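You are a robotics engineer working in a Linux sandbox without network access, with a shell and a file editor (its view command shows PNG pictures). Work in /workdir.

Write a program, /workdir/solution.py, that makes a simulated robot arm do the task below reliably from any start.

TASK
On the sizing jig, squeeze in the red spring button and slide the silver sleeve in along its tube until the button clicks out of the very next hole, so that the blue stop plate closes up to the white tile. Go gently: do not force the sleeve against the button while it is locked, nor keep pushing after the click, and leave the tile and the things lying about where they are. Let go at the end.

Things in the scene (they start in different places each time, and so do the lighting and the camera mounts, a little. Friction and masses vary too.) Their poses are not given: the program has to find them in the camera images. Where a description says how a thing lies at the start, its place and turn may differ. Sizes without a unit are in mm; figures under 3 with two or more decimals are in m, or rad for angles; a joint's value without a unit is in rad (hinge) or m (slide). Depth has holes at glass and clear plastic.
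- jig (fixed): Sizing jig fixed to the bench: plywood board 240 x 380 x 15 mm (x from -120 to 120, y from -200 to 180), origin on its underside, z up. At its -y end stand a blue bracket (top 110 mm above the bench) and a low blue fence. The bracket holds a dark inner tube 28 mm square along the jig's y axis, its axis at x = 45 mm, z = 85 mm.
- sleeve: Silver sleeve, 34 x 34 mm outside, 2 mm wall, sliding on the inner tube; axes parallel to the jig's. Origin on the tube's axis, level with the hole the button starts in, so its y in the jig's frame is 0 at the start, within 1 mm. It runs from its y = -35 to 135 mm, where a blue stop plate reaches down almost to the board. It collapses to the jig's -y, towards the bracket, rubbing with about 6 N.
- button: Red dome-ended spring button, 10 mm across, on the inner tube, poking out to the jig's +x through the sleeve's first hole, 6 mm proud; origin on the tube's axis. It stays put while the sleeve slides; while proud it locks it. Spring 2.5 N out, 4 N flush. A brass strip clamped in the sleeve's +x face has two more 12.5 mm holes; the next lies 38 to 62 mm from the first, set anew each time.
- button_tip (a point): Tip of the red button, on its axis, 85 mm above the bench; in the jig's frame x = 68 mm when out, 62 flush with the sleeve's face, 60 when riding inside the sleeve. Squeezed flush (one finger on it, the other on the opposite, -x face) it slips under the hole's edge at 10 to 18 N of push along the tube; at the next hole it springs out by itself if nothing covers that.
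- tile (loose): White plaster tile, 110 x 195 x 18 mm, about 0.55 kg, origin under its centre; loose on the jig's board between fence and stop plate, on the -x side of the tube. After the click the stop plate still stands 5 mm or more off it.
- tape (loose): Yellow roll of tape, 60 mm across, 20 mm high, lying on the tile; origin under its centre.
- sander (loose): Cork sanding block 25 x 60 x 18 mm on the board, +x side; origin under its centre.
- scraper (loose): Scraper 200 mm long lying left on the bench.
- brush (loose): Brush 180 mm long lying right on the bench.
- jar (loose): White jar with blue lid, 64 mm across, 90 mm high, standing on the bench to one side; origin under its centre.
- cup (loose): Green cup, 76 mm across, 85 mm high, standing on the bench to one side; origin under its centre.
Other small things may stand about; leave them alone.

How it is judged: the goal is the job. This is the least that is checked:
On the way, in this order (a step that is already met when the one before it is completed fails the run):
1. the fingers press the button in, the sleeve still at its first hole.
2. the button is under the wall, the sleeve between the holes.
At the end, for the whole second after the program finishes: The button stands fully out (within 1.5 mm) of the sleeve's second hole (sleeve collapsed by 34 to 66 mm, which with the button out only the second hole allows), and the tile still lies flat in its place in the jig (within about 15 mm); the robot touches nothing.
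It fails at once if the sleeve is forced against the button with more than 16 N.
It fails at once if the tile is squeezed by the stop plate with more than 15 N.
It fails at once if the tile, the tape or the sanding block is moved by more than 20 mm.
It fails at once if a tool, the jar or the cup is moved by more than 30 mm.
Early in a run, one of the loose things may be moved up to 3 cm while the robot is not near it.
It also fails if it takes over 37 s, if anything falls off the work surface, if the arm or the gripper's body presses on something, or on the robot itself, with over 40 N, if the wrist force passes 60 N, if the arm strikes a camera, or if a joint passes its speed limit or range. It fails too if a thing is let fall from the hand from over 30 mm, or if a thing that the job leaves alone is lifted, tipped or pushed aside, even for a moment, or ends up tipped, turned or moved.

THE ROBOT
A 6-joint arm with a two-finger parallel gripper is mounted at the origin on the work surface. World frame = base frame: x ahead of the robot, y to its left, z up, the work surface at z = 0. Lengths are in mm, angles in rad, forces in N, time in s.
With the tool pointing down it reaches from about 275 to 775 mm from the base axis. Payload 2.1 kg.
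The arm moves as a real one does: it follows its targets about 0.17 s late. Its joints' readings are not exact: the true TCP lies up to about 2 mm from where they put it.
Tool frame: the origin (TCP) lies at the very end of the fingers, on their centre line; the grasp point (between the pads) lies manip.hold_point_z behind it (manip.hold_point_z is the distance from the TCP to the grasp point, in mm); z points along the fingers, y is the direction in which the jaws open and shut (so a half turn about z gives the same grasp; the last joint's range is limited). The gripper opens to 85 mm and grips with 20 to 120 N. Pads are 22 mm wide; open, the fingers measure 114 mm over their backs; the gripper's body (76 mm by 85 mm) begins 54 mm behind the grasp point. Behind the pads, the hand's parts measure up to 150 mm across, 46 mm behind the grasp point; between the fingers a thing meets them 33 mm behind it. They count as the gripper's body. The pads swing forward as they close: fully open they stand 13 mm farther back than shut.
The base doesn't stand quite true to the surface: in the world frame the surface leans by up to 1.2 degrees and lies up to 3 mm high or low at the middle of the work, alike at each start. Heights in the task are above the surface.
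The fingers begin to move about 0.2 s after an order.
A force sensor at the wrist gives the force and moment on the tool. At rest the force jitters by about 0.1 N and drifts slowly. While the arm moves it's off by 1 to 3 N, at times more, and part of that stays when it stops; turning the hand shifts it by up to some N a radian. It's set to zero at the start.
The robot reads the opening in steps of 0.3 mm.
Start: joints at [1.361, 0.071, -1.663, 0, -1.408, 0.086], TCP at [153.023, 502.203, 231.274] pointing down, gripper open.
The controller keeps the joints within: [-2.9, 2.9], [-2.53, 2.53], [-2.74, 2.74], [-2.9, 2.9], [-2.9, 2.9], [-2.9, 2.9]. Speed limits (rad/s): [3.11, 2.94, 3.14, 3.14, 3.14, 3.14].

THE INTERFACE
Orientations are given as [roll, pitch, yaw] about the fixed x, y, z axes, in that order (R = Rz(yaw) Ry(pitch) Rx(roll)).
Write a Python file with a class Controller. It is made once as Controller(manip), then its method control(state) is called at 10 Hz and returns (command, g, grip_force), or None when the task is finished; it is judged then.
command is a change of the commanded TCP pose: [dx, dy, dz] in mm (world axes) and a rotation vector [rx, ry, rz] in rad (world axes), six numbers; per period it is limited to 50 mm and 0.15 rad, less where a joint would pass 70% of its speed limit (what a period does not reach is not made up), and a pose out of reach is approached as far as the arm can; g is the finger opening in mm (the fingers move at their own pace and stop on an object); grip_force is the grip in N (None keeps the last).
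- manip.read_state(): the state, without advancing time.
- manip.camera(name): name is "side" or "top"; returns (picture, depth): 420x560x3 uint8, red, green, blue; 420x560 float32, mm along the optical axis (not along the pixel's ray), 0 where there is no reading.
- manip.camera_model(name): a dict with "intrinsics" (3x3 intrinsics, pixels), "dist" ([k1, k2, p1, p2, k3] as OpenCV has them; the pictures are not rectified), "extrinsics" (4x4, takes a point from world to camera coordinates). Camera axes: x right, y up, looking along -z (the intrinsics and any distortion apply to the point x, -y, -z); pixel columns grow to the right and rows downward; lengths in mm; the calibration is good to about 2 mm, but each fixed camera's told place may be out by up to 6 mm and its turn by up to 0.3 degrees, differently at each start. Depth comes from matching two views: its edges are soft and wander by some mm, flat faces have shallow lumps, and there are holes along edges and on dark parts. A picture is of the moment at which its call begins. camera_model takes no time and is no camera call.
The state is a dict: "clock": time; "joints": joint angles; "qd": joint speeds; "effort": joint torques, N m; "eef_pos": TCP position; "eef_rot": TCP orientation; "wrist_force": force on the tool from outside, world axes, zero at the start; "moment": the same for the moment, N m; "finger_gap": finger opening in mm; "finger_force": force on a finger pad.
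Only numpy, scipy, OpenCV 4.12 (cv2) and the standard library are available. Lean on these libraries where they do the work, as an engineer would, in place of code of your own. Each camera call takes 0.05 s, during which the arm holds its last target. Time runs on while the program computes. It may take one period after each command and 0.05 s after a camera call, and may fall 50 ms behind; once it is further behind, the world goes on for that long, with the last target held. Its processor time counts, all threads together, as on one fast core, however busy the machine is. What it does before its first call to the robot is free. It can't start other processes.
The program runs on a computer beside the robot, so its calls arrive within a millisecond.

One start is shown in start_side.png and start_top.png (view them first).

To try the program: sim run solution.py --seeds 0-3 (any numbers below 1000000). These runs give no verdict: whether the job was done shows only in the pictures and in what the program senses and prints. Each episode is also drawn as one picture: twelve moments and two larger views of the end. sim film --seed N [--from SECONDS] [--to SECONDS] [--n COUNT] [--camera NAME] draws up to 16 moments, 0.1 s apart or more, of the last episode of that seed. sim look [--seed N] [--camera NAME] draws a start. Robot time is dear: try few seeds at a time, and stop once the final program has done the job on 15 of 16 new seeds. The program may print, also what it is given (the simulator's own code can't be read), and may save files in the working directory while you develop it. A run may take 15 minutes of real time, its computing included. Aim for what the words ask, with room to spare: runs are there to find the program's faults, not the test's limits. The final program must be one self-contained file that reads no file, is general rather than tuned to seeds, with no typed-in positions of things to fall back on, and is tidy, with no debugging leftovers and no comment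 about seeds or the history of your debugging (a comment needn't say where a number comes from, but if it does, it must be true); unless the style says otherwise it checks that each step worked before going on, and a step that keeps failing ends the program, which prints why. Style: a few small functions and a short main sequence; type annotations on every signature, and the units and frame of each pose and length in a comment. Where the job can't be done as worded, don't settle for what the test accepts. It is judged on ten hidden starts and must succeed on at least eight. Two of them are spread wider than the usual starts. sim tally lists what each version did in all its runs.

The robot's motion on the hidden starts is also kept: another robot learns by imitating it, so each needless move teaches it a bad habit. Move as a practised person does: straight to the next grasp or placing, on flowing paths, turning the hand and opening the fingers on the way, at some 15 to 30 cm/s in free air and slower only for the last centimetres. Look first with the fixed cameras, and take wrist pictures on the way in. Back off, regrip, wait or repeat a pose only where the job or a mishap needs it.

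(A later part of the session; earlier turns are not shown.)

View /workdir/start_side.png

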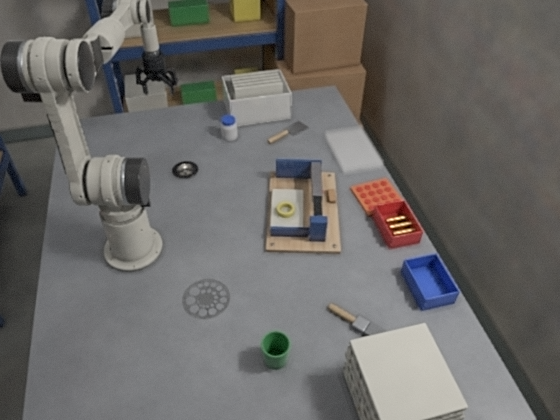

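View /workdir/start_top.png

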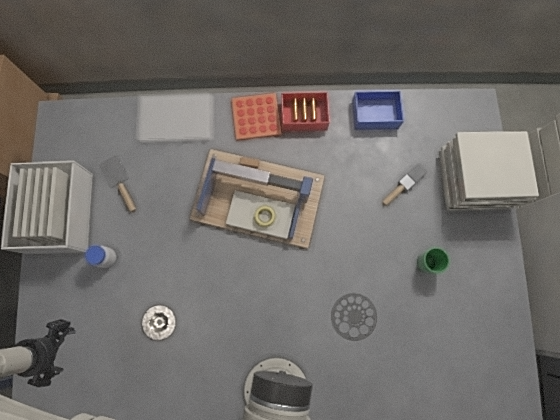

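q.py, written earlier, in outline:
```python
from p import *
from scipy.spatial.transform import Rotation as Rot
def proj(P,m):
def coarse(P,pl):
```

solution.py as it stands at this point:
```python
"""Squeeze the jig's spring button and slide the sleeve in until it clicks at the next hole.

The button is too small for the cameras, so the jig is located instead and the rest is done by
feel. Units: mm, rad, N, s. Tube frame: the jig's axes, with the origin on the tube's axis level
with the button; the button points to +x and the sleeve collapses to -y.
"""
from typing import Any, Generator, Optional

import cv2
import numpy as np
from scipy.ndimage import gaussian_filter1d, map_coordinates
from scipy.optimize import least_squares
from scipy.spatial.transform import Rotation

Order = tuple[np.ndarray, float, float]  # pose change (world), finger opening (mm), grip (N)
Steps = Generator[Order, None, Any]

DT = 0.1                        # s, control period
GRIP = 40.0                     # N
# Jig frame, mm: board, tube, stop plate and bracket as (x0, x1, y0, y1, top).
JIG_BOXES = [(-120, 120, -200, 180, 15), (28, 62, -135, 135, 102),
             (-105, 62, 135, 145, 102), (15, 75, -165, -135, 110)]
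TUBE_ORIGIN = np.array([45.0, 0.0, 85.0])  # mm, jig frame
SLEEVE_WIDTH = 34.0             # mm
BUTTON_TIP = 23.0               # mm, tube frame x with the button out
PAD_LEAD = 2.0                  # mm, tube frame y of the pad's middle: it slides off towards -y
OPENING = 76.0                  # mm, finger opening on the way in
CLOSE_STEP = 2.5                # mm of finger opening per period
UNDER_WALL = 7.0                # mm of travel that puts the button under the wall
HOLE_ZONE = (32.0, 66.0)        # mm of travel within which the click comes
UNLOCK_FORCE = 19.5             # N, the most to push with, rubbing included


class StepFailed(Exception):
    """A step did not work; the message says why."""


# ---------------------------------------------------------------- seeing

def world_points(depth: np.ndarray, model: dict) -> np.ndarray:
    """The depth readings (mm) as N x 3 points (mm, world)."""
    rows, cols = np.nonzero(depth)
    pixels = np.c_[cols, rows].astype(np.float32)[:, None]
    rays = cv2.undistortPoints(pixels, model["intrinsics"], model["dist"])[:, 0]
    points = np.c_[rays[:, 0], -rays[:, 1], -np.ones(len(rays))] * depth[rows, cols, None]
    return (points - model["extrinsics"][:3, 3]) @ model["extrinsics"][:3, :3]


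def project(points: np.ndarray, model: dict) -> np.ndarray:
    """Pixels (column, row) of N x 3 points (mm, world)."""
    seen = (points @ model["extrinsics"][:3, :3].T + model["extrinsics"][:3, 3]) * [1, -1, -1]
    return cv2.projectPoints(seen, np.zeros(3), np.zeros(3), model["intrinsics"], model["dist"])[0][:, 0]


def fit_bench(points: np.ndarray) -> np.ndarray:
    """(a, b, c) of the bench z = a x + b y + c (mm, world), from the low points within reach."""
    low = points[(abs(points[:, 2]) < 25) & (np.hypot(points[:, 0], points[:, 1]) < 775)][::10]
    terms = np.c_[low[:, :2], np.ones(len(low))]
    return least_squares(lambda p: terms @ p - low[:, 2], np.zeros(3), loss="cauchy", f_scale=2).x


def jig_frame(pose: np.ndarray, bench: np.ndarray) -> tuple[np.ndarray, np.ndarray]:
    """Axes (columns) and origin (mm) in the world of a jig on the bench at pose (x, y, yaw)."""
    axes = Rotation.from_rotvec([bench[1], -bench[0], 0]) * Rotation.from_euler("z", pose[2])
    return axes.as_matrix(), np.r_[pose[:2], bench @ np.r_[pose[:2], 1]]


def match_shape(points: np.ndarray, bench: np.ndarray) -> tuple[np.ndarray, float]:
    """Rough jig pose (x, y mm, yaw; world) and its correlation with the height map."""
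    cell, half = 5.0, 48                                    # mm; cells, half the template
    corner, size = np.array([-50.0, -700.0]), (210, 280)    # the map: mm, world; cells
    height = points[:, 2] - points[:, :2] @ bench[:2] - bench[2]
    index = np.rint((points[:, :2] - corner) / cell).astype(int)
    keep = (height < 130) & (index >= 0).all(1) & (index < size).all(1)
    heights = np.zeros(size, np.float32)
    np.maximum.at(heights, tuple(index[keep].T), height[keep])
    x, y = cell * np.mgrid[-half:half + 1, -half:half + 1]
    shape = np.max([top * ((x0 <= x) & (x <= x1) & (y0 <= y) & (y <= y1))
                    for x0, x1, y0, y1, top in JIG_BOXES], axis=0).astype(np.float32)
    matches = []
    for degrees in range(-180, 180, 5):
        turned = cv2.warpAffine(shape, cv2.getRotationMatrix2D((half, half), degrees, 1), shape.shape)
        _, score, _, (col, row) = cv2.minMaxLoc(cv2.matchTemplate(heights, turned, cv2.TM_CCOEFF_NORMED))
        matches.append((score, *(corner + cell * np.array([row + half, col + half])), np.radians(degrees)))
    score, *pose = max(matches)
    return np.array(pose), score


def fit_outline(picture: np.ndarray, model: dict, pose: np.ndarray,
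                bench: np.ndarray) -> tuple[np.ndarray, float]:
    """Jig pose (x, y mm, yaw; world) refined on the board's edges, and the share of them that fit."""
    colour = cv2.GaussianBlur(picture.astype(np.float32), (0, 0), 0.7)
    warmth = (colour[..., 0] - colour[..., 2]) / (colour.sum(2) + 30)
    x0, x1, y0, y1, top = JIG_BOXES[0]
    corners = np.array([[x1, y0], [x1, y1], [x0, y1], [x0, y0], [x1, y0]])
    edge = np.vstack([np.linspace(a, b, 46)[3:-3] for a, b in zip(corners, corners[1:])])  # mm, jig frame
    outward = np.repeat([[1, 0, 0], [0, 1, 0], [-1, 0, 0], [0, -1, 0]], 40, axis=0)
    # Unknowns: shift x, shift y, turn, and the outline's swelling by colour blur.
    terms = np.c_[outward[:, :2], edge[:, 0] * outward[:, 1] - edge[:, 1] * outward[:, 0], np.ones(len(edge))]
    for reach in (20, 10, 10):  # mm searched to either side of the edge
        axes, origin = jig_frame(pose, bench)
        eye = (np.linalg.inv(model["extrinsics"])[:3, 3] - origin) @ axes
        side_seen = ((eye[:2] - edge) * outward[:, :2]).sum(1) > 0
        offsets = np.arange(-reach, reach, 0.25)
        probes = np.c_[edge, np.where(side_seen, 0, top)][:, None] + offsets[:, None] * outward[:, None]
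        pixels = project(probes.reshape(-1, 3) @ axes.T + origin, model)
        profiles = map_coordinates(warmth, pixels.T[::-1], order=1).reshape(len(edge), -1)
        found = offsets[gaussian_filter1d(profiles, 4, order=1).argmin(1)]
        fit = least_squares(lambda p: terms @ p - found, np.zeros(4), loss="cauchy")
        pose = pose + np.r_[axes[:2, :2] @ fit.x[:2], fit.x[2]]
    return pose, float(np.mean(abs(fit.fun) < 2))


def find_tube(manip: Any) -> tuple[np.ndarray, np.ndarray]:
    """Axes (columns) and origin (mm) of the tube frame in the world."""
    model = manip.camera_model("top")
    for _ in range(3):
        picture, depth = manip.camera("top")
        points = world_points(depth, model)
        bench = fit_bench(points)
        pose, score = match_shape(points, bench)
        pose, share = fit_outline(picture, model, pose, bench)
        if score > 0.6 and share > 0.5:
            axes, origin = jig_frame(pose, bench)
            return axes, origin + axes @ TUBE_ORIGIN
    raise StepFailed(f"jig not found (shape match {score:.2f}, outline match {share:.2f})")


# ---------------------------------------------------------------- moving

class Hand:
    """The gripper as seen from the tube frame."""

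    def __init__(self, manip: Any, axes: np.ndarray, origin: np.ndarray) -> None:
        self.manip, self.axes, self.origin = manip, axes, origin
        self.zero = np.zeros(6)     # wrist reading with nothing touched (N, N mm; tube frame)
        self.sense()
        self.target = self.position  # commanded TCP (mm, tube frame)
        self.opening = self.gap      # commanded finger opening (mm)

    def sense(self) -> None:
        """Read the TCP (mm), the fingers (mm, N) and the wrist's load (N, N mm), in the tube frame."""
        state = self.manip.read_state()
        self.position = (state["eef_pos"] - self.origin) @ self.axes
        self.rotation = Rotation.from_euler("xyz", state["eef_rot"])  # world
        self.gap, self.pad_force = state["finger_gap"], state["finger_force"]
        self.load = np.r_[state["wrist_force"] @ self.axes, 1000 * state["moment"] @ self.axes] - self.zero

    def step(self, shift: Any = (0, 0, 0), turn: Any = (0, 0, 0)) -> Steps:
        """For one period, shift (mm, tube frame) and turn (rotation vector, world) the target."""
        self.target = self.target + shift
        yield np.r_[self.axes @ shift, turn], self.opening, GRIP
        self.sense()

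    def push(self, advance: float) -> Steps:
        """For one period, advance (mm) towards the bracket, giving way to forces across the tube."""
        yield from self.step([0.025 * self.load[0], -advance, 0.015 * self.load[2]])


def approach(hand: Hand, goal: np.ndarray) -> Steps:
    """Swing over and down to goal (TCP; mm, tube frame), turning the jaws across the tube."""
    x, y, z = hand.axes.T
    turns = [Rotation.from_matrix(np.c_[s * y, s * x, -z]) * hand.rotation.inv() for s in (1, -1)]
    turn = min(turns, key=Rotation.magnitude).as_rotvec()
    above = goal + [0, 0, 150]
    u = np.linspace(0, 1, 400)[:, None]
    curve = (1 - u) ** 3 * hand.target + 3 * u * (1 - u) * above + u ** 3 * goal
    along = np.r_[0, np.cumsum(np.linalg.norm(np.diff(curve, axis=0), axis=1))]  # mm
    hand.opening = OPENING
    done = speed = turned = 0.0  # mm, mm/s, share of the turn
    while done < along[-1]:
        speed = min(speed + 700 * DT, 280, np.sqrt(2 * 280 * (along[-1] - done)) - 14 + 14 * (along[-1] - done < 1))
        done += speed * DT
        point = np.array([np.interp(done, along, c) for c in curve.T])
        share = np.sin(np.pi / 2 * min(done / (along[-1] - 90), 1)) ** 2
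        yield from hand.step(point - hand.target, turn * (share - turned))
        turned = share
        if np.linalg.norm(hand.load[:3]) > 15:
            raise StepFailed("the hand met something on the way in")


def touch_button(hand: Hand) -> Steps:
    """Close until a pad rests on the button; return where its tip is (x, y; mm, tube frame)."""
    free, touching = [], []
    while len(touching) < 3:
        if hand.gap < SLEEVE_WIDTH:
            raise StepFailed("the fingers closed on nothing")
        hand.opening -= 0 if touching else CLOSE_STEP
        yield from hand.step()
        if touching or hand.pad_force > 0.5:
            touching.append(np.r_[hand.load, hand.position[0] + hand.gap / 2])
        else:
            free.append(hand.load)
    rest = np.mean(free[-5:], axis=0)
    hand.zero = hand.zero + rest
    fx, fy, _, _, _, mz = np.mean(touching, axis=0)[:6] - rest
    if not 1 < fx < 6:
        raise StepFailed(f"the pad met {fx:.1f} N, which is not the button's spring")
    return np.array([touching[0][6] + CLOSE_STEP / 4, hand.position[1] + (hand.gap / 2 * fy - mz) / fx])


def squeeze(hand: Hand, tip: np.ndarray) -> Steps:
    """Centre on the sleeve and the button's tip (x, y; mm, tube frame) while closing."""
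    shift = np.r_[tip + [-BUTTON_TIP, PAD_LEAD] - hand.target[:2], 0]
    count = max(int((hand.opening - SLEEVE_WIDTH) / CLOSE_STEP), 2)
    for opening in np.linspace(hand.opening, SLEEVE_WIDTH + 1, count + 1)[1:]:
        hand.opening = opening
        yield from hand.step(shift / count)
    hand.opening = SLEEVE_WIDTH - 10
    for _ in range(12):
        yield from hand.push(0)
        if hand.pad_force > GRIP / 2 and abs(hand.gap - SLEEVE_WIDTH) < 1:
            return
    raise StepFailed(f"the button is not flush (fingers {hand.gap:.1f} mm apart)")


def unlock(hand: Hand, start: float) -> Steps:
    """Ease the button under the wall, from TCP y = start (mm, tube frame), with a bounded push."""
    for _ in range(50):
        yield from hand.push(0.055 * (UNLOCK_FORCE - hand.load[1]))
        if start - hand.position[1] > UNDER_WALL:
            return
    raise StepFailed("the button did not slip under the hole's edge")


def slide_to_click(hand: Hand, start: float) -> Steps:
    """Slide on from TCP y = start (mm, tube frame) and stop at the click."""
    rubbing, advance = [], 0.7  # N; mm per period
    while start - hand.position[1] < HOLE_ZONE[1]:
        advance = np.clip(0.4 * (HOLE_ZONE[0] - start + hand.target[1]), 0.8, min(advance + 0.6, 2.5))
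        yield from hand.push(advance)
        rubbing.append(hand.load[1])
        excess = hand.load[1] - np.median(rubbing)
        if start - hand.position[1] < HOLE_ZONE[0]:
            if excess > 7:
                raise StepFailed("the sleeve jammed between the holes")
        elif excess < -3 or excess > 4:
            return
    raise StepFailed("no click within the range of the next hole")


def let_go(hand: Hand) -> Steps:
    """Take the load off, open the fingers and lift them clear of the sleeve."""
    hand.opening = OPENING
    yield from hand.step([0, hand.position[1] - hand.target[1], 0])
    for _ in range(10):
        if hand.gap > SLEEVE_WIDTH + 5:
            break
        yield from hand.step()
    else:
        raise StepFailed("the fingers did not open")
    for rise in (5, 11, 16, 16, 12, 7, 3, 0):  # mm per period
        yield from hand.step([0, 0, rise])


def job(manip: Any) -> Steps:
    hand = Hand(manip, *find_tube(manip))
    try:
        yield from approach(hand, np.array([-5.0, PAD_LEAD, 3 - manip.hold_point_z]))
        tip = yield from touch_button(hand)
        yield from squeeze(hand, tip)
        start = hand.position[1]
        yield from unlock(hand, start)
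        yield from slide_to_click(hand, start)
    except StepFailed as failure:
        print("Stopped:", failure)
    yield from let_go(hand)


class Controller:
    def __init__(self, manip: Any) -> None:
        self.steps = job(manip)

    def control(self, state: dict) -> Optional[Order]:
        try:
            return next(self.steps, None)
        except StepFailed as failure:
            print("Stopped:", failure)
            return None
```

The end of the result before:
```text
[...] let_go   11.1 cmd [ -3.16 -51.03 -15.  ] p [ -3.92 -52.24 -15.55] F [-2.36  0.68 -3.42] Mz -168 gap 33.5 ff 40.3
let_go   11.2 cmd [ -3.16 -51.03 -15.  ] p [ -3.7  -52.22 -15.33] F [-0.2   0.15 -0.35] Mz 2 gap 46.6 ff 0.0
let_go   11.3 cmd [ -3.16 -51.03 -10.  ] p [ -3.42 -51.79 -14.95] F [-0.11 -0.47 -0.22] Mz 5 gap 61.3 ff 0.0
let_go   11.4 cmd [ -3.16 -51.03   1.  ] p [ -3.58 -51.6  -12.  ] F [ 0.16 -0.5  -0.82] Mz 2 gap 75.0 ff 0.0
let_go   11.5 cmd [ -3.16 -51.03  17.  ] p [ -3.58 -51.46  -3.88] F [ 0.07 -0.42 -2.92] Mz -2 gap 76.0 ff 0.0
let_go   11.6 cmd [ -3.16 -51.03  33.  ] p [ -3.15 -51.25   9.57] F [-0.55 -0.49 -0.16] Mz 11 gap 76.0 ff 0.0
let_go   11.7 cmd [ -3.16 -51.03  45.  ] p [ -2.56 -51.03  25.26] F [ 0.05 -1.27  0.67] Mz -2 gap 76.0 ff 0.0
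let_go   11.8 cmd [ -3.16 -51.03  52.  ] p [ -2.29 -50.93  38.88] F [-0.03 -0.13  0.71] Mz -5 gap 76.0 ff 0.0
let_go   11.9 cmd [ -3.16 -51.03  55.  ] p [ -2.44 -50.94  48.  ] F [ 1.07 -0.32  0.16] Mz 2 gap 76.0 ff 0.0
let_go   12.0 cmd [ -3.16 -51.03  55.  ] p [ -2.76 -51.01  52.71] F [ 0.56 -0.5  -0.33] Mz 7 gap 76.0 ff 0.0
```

```bash
cd /workdir; grep -A12 -B3 -m1 'touch.*ff 1' logs/593_104.txt; cat > b.py <<'E'
from q import *
ims=[]
for f in sorted(glob.glob('data/g*')):
    d=pickle.load(open(f,'rb'));r=[]
    for c in('top','side'):
        P=cloud(d[c][0][1],d[c+'_m']);pl,s=plane(P)
        o=ortho(d[c][0][0][...,::-1].copy(),d[c+'_m'],(0,0,0),pl,10)[:,140:700].copy()
        cv2.circle(o,(280,280),180,(0,0,255));r.append(cv2.resize(o,None,fx=.6,fy=.6))
    ims.append(np.vstack(r))
cv2.imwrite('a.png',np.hstack(ims))
E
python3 b.py
```

View /workdir/a.png

```text
touch_bu 4.0 cmd [ -5.    2.  -15.7] p [ -4.93   2.   -15.43] F [ 0.27  0.75 -0.07] Mz -11 gap 66.0 ff 0.0
touch_bu 4.1 cmd [ -5.    2.  -15.7] p [ -4.94   1.99 -15.45] F [ 0.52  0.73 -0.25] Mz -8 gap 63.6 ff 0.0
touch_bu 4.2 cmd [ -5.    2.  -15.7] p [ -4.94   2.02 -15.47] F [ 0.76  0.75 -0.39] Mz -5 gap 61.0 ff 0.0
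touch_bu 4.3 cmd [ -5.    2.  -15.7] p [ -4.48   2.01 -15.43] F [2.94 0.95 2.11] Mz 34 gap 58.6 ff 1.2
touch_bu 4.4 cmd [ -5.    2.  -15.7] p [ -4.45   2.11 -15.43] F [3.22 1.12 2.95] Mz 42 gap 55.9 ff 1.4
touch_bu 4.5 cmd [ -5.    2.  -15.7] p [ -4.39   2.18 -15.42] F [3.85 1.73 3.26] Mz 55 gap 53.6 ff 1.6
squeeze  4.6 cmd [ -3.93   0.33 -15.7 ] p [ -4.4    2.18 -15.44] F [2.96 0.73 3.55] Mz 59 gap 53.6 ff 1.6
squeeze  4.7 cmd [ -2.87  -1.35 -15.7 ] p [ -3.72   1.86 -15.4 ] F [2.86 2.89 3.73] Mz 119 gap 53.6 ff 1.9
squeeze  4.8 cmd [ -1.8   -3.02 -15.7 ] p [ -2.92   0.78 -15.55] F [3.37 4.47 1.47] Mz 139 gap 50.9 ff 1.8
squeeze  4.9 cmd [ -0.74  -4.69 -15.7 ] p [ -2.05  -0.96 -15.87] F [2.9  3.56 1.08] Mz 124 gap 48.2 ff 1.7
squeeze  5.0 cmd [  0.33  -6.36 -15.7 ] p [ -1.13  -2.71 -15.96] F [3.05 3.06 0.81] Mz 109 gap 45.6 ff 1.7
squeeze  5.1 cmd [  1.4   -8.04 -15.7 ] p [ -0.06  -4.51 -15.9 ] F [3.56 3.42 1.1 ] Mz 107 gap 42.9 ff 1.7
squeeze  5.2 cmd [  2.46  -9.71 -15.7 ] p [  1.01  -6.2  -15.9 ] F [3.79 4.27 0.98] Mz 97 gap 40.2 ff 1.8
squeeze  5.3 cmd [  2.56  -9.71 -15.69] p [  2.03  -7.78 -15.93] F [3.15 3.95 1.38] Mz 91 gap 37.5 ff 1.8
squeeze  5.4 cmd [  2.64  -9.71 -15.66] p [  2.62  -8.62 -15.95] F [3.69 3.56 1.21] Mz 86 gap 35.2 ff 1.9
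squeeze  5.5 cmd [  2.73  -9.71 -15.65] p [  2.72  -8.66 -15.79] F [2.55 5.57 4.87] Mz -317 gap 33.5 ff 43.0
```

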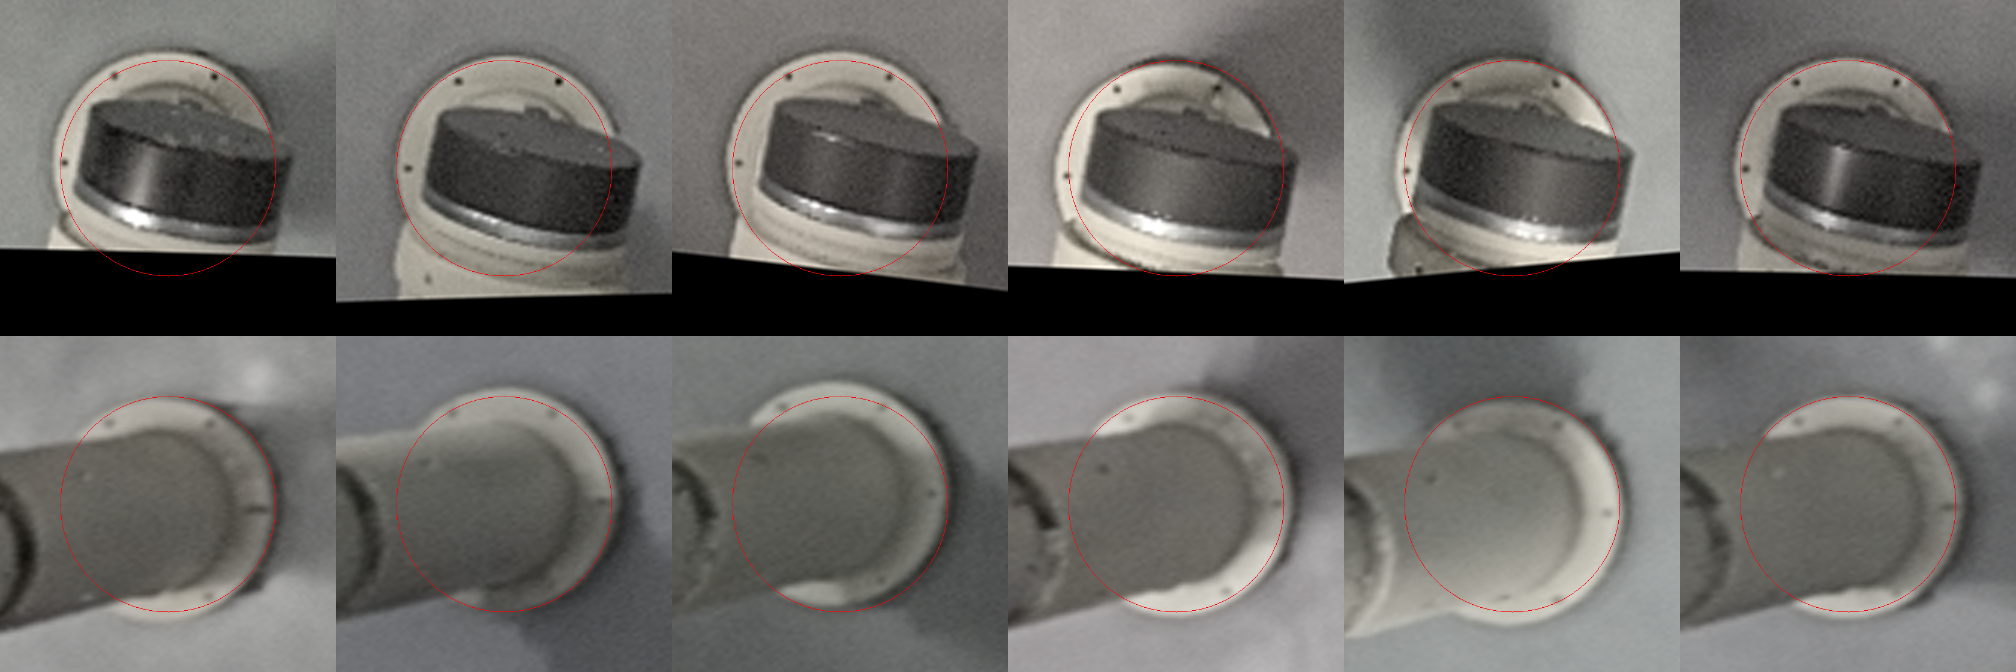

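```bash
cd /workdir; cat > edit1.py <<'E'
import re
s=open('solution.py').read()
def sub(a,b,new):
    global s
    i=s.index(a);j=s.index(b,i);s=s[:i]+new+s[j:]
sub('def project(','def fit_bench','''def edge_offsets(image: np.ndarray, model: dict, points: np.ndarray, normals: np.ndarray,
                 reach: float) -> np.ndarray:
    """How far (mm, within reach) along its normal from each point (mm, world) the image falls most."""
    offsets = np.arange(-reach, reach, 0.25)
    probes = (points[:, None] + offsets[:, None] * normals[:, None]).reshape(-1, 3)
    seen = (probes @ model["extrinsics"][:3, :3].T + model["extrinsics"][:3, 3]) * [1, -1, -1]
    pixels = cv2.projectPoints(seen, np.zeros(3), np.zeros(3), model["intrinsics"], model["dist"])[0][:, 0]
    profiles = map_coordinates(image, pixels.T[::-1], order=1, mode="nearest").reshape(len(points), -1)
    return offsets[gaussian_filter1d(profiles, 4, order=1).argmin(1)]


def fit_offsets(terms: np.ndarray, offsets: np.ndarray) -> tuple[np.ndarray, float]:
    """Robust solution p of terms @ p = offsets (mm), and the share of offsets met within 2 mm."""
    fit = least_squares(lambda p: terms @ p - offsets, np.zeros(terms.shape[1]), loss="cauchy")
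    return fit.x, float(np.mean(abs(fit.fun) < 2))


''')
s=s.replace('''    terms = np.c_[low[:, :2], np.ones(len(low))]
    return least_squares(lambda p: terms @ p - low[:, 2], np.zeros(3), loss="cauchy", f_scale=2).x
''','''    return fit_offsets(np.c_[low[:, :2], np.ones(len(low))], low[:, 2])[0]
''')
sub('        offsets = np.arange(-reach, reach, 0.25)\n        probes = np.c_','def find_tube','''        outline = np.c_[edge, np.where(side_seen, 0, top)] @ axes.T + origin
        change, share = fit_offsets(terms, edge_offsets(warmth, model, outline, outward @ axes.T, reach))
        pose = pose + np.r_[axes[:2, :2] @ change[:2], change[2]]
    return pose, share


def camera_error(picture: np.ndarray, model: dict, bench: np.ndarray) -> np.ndarray:
    """Where (mm, world) the robot's foot appears, its true place being the origin; zero if unclear."""
    brightness = np.log(picture.mean(2) + 10)
    angles = np.radians(np.arange(-45, 96, 2))  # the part of the rim that the arm leaves in view
    outward = np.c_[np.cos(angles), np.sin(angles), np.zeros(len(angles))]
    centre = np.zeros(3)
    for reach in (16, 5):  # mm searched to either side of the rim
        rim = centre + FOOT_RADIUS * outward + [0, 0, bench[2] + FOOT_HEIGHT]
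        change, share = fit_offsets(outward[:, :2], edge_offsets(brightness, model, rim, outward, reach))
        centre[:2] += change
    return centre if share > 0.6 else np.zeros(3)


''')
s=s.replace("return axes, origin + axes @ TUBE_ORIGIN","return axes, origin + axes @ TUBE_ORIGIN - camera_error(picture, model, bench)")
s=s.replace("SLEEVE_WIDTH = ","FOOT_RADIUS, FOOT_HEIGHT = 94.0, 10.0  # mm, the robot's round base flange\nSLEEVE_WIDTH = ",1)
s=s.replace('''        speed = min(speed + 700 * DT, 280, np.sqrt(2 * 280 * (along[-1] - done)) - 14 + 14 * (along[-1] - done < 1))
''','''        speed = min(speed + 700 * DT, 280, 20 * np.sqrt(along[-1] - done))
''')
sub('def touch_button','def unlock','''def touch_button(hand: Hand) -> Steps:
    """Close until a pad touches; return the button's tip (x, y; mm, tube frame) if that is what it met."""
    free = [hand.load]
    while hand.pad_force < 0.5:
        if hand.gap < SLEEVE_WIDTH:
            return None
        free.append(hand.load)
        hand.opening -= CLOSE_STEP
        yield from hand.step()
    hand.zero = hand.zero + np.mean(free[-5:], axis=0)
    tip_x = hand.position[0] + hand.gap / 2 + CLOSE_STEP / 4
    loads = []
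    for _ in range(3):  # the fingers run on a little: the spring yields, the sleeve would not
        yield from hand.step()
        loads.append(hand.load)
    fx, fy, _, _, _, mz = np.mean(loads, axis=0)
    if not 1 < fx < 6:
        return None
    return np.array([tip_x, hand.position[1] + np.clip((hand.gap / 2 * fy - mz) / fx, -11, 11)])


def squeeze(hand: Hand, tip: np.ndarray) -> Steps:
    """Close while centring on the sleeve and the tip (x, y; mm, tube frame); return whether it is flush."""
    shift = np.r_[tip + [-BUTTON_TIP, PAD_LEAD] - hand.target[:2], 0]
    shift[1] -= np.clip(shift[1], -3, 3)  # the pad is wide enough for that much
    count = max(int((hand.opening - SLEEVE_WIDTH) / CLOSE_STEP), 2)
    for opening in np.linspace(hand.opening, SLEEVE_WIDTH + 1, count + 1)[1:]:
        hand.opening = opening
        yield from hand.step(shift / count)
    hand.opening = SLEEVE_WIDTH - 10
    for _ in range(12):
        yield from hand.push(0)
        if hand.pad_force > GRIP / 2 and abs(hand.gap - SLEEVE_WIDTH) < 1:
            return True
    return False


def press_button(hand: Hand) -> Steps:
    """Squeeze the button flush; if it is not under the pad, feel for it to either side."""
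    first = hand.target
    for offset in (None, (-3, 0, 0), (-3, -16, 0), (-3, 16, 0)):  # mm, tube frame
        if offset:
            hand.opening = 85
            for share in (0, 0, 0.2, 0.4, 0.6, 1, 0):  # of the way still left, per period
                yield from hand.step(share * (first + offset - hand.target))
        tip = yield from touch_button(hand)
        if tip is not None and (yield from squeeze(hand, tip)):
            return
    raise StepFailed("the button could not be found and squeezed flush")


''')
sub('def slide_to_click','    for _ in range(10):','''def slide_to_click(hand: Hand, start: float) -> Steps:
    """Slide on from TCP y = start (mm, tube frame) until the click.

    Springing out, the button draws the sleeve along, so the push dips and recovers. Should the
    dip go unfelt, the push rises as the hole's far edge meets the button.
    """
    rubbing, advance, dipped = [], 0.7, False  # N; mm per period
    while (travel := start - hand.position[1]) < HOLE_ZONE[1]:
        rubbing.append(hand.load[1])
        excess = hand.load[1] - np.median(rubbing)  # N
        if travel > HOLE_ZONE[0]:
            if excess > (-2 if dipped else 3.5):
                return
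            dipped = dipped or excess < -3
        elif excess > 7:
            raise StepFailed("the sleeve jammed between the holes")
        to_zone = HOLE_ZONE[0] - (start - hand.target[1])
        advance = np.clip(0.4 * to_zone, 0.8, min(advance + 0.6, 2.5))
        yield from hand.push(advance)
    raise StepFailed("no click within the range of the next hole")


def let_go(hand: Hand) -> Steps:
    """Take the load off, open the fingers and lift them clear of the sleeve."""
    hand.opening = OPENING
    yield from hand.push(-0.12 * hand.load[1])
''')
s=s.replace('''        tip = yield from touch_button(hand)
        yield from squeeze(hand, tip)
        start''','''        yield from press_button(hand)
        start''')
open('solution.py','w').write(s)
E
python3 edit1.py
cat > off.py <<'E'
import pickle,glob,numpy as np,solution as S
np.set_printoptions(precision=1,suppress=True)
_f=S.fit_offsets
def f(t,o):
    global last
    last=_f(t,o);return last
S.fit_offsets=f
for fn in sorted(glob.glob('data/g*')):
    d=pickle.load(open(fn,'rb'));m=d['top_m']
    for pic,z in d['top'][:1]:
        P=S.world_points(z,m);b=S.fit_bench(P);po,sc=S.match_shape(P,b);po,sh=S.fit_outline(pic,m,po,b);A,o=S.jig_frame(po,b)
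        r=[]
        for R in (92,94,96):
            S.FOOT_RADIUS=R;e=S.camera_error(pic,m,b);r+=[(-e@A)[:2],round(last[1],2)]
        print(fn,o+A@S.TUBE_ORIGIN,round(sc,2),round(sh,2),*r)
E
python3 off.py
```

```text
data/g0_886.pkl [570.  -73.8  86.4] 0.88 0.98 [-3.3 -5.2] 1.0 [-1.7 -3.4] 1.0 [ 0.1 -1.7] 1.0
data/g1_884.pkl [612.8  15.   84.4] 0.86 0.88 [-1.   2.9] 1.0 [1.2 3.6] 1.0 [3.4 4.5] 0.93
data/g2_887.pkl [595.8  45.3  88.2] 0.87 0.94 [-4.  -3.6] 1.0 [-2.2 -2.2] 1.0 [-0.4 -0.6] 0.96
data/g3_882.pkl [593.  104.5  84.8] 0.88 0.96 [ 2. -9.] 1.0 [ 4.3 -9.1] 1.0 [ 6.7 -8.7] 0.99
data/g4_3253.pkl [600.9 -79.5  79.8] 0.87 0.96 [ 2.8 -4.1] 1.0 [ 4.5 -2.4] 1.0 [ 5.8 -0.6] 0.85
data/g5_3256.pkl [579.4 -27.4  81.9] 0.89 0.97 [ 0.7 -2.5] 1.0 [ 2.7 -1.2] 1.0 [ 4.8 -0.1] 0.92
```

```bash
cd /workdir; sed -i 's/= 94.0, 10.0/= 92.0, 10.0/' solution.py
cat > dbg.txt <<'E'

import os,sys,pickle
np.set_printoptions(precision=1,suppress=True,linewidth=200)
_LOG=[];_D=[]
_step=Hand.step
def step(self,shift=(0,0,0),turn=(0,0,0)):
    f=sys._getframe(1); n=f.f_code.co_name
    if n=='push': n=f.f_back.f_code.co_name
    yield from _step(self,shift,turn)
    _D.append((n,self.position[1],self.load[1]))
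    _LOG.append('%-8s %.1f cmd %s p %s F %s Mz %.0f gap %.1f ff %.1f'%(n[:8],self.manip.read_state()['clock'],self.target,self.position,self.load[:3],self.load[5],self.gap,self.pad_force))
Hand.step=step
_sq=squeeze
def squeeze(hand,tip):
    r=yield from _sq(hand,tip); print('tip',tip-[23,0],'clamped',r,hand.position,hand.load[:3]);return r
_ce=camera_error
def camera_error(*a):
    e=_ce(*a);print('camerr',e);return e
_ft=find_tube
def find_tube(m):
    global _NAME
    a,o=_ft(m);_NAME='%.0f_%.0f'%tuple(o[:2]);print('tube',o,np.degrees(np.arctan2(a[1,0],a[0,0])).round(1),_NAME);return a,o+a@INJECT
_sl=slide_to_click
def slide_to_click(hand,start):
    yield from _sl(hand,start)
    u=[f for n,y,f in _D if n=='unlock'];s=np.array([(start-y,f) for n,y,f in _D if n=='slide_to_click']);med=np.median(s[:,1])
    z=s[(s[:,0]>28)&(s[:,0]<s[-1,0]-6),1]-med
    print('unlock peak %.1f rub %.1f noise %.1f..%.1f'%(max(u),med,z.min(),z.max()),'last',s[-6:,1]-med,'stop %.1f'%s[-1,0])
    if PROBE:
        yield from hand.push(-0.12*hand.load[1])
        for i in range(2): yield from hand.step()
        a=start-hand.position[1]
        for i in range(25):
            yield from hand.push(.3)
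            if hand.load[1]>med+3.5:break
        print('rest %.1f lock %.1f play %.1f'%(a,start-hand.position[1],start-hand.position[1]-a),i)
_job=job
def job(m):
    yield from _job(m)
    open('/workdir/logs/%s.txt'%_NAME,'w').write('\n'.join(_LOG)+'\n')
E
mk(){ (cat solution.py dbg.txt; echo "PROBE=$1;INJECT=np.array([$2])") > dev.py; }; mk 1 0,0,0; sim run dev.py --seeds 3-10 | grep -v -e drawn -e printed
```

```text
seed 3: ran (14.22 s, 0.27 s of it while the program computed)
  peaks (forces smoothed over 0.04 s; joint_speed as a share of its limit): {'wrist_N': 13.6, 'joint_speed': 0.26}
    camerr [ 1.2 -2.8  0. ]
    tube [611.6  17.8  84.4] 3.7 612_18
    tip [-1.4  0.2] clamped True [ -1.4   1.9 -15.3] [2.  1.1 6.9]
    unlock peak 13.0 rub 7.1 noise -0.8..0.4 last [-0.4 -0.9 -2.  -4.5 -2.6 -1.4] stop 42.5
    rest 43.2 lock 44.9 play 1.6 10
seed 4: ran (14.42 s, 0.27 s of it while the program computed)
  peaks (forces smoothed over 0.04 s; joint_speed as a share of its limit): {'wrist_N': 13.14, 'joint_speed': 0.21}
    camerr [-1.3  4.8  0. ]
    tube [602.1 -84.3  79.8] -19.4 602_-84
    tip [-0.1  3.2] clamped True [ -0.4   2.2 -15.4] [0.2 0.4 6.9]
    unlock peak 12.9 rub 7.2 noise -0.5..0.2 last [-0.6 -0.7 -2.  -4.1 -2.6 -0.9] stop 42.6
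    rest 43.3 lock 44.9 play 1.6 10
seed 5: ran (14.19 s, 0.14 s of it while the program computed)
  peaks (forces smoothed over 0.04 s; joint_speed as a share of its limit): {'wrist_N': 14.98, 'joint_speed': 0.22}
    camerr [-0.2  2.6  0. ]
    tube [579.7 -30.   81.9] -10.0 580_-30
    tip [-0.2  2.3] clamped True [ -0.7   2.  -15.4] [-0.6  0.4  7.7]
    unlock peak 12.9 rub 7.3 noise -0.6..0.1 last [-0.2 -0.9 -1.3 -2.8 -6.3 -0.8] stop 41.9
    rest 42.4 lock 44.5 play 2.1 12
seed 6: ran (14.51 s, 0.06 s of it while the program computed)
  peaks (forces smoothed over 0.04 s; joint_speed as a share of its limit): {'wrist_N': 13.49, 'joint_speed': 0.24}
    camerr [-1.5 -1.2  0. ]
    tube [544.   73.   83.2] -5.7 544_73
    tip [-0.   0.7] clamped True [ -0.1   1.9 -15.3] [0.8 0.8 7.2]
    unlock peak 13.6 rub 7.5 noise -0.9..0.7 last [-1.1 -1.5 -1.9 -4.6 -2.6 -1.2] stop 49.0
    rest 49.8 lock 51.2 play 1.5 9
seed 7: ran (14.85 s)
  peaks (forces smoothed over 0.04 s; joint_speed as a share of its limit): {'wrist_N': 12.88, 'joint_speed': 0.19}
    camerr [ 2.4 -1.6  0. ]
    tube [606.5 156.5  83.8] -12.5 606_157
    tip [ 2.3 -2. ] clamped True [  1.9   2.  -15.3] [0.9 0.6 7.1]
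    unlock peak 12.7 rub 7.3 noise -1.3..0.4 last [-0.3 -1.  -1.9 -2.6 -6.1 -0.9] stop 52.3
    rest 52.8 lock 55.0 play 2.2 12
seed 8: ran (13.62 s, 0.17 s of it while the program computed)
  peaks (forces smoothed over 0.04 s; joint_speed as a share of its limit): {'wrist_N': 14.21, 'joint_speed': 0.29}
    camerr [-1.3 -3.7  0. ]
    tube [629.  194.5  85.3] 13.1 629_194
    tip [-0.3 -1.1] clamped True [ -0.8   1.9 -15.3] [-1.4  0.5  7.6]
    unlock peak 12.7 rub 7.0 noise -0.2..0.5 last [-0.3 -1.2 -1.5 -2.3 -5.1 -0.5] stop 39.5
    rest 40.0 lock 42.3 play 2.3 13
seed 9: ran (13.99 s, 0.14 s of it while the program computed)
  peaks (forces smoothed over 0.04 s; joint_speed as a share of its limit): {'wrist_N': 13.84, 'joint_speed': 0.31}
    camerr [7.1 4.5 0. ]
    tube [542.5 -86.5  82.6] 12.7 543_-86
    tip [-1.4  1.1] clamped True [ -0.9   1.9 -15.2] [ 4.5 -2.2  5. ]
    unlock peak 12.6 rub 7.2 noise -0.8..0.4 last [-0.9 -1.6 -2.1 -3.5 -6.9 -1.2] stop 42.0
    rest 42.8 lock 44.5 play 1.7 9
seed 10: ran (14.67 s, 0.12 s of it while the program computed)
  peaks (forces smoothed over 0.04 s; joint_speed as a share of its limit): {'wrist_N': 15.75, 'joint_speed': 0.22}
    camerr [-0.9  3.5  0. ]
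    tube [ 603.1 -142.1   72.1] -16.1 603_-142
    tip [-4.2 -0.1] clamped True [ -4.6   2.1 -15.3] [-2.5  1.   8.3]
    unlock peak 12.9 rub 7.1 noise -0.7..0.5 last [-0.3 -1.3 -1.8 -4.  -3.4 -1. ] stop 44.0
    rest 44.7 lock 46.4 play 1.7 10
8 run
```

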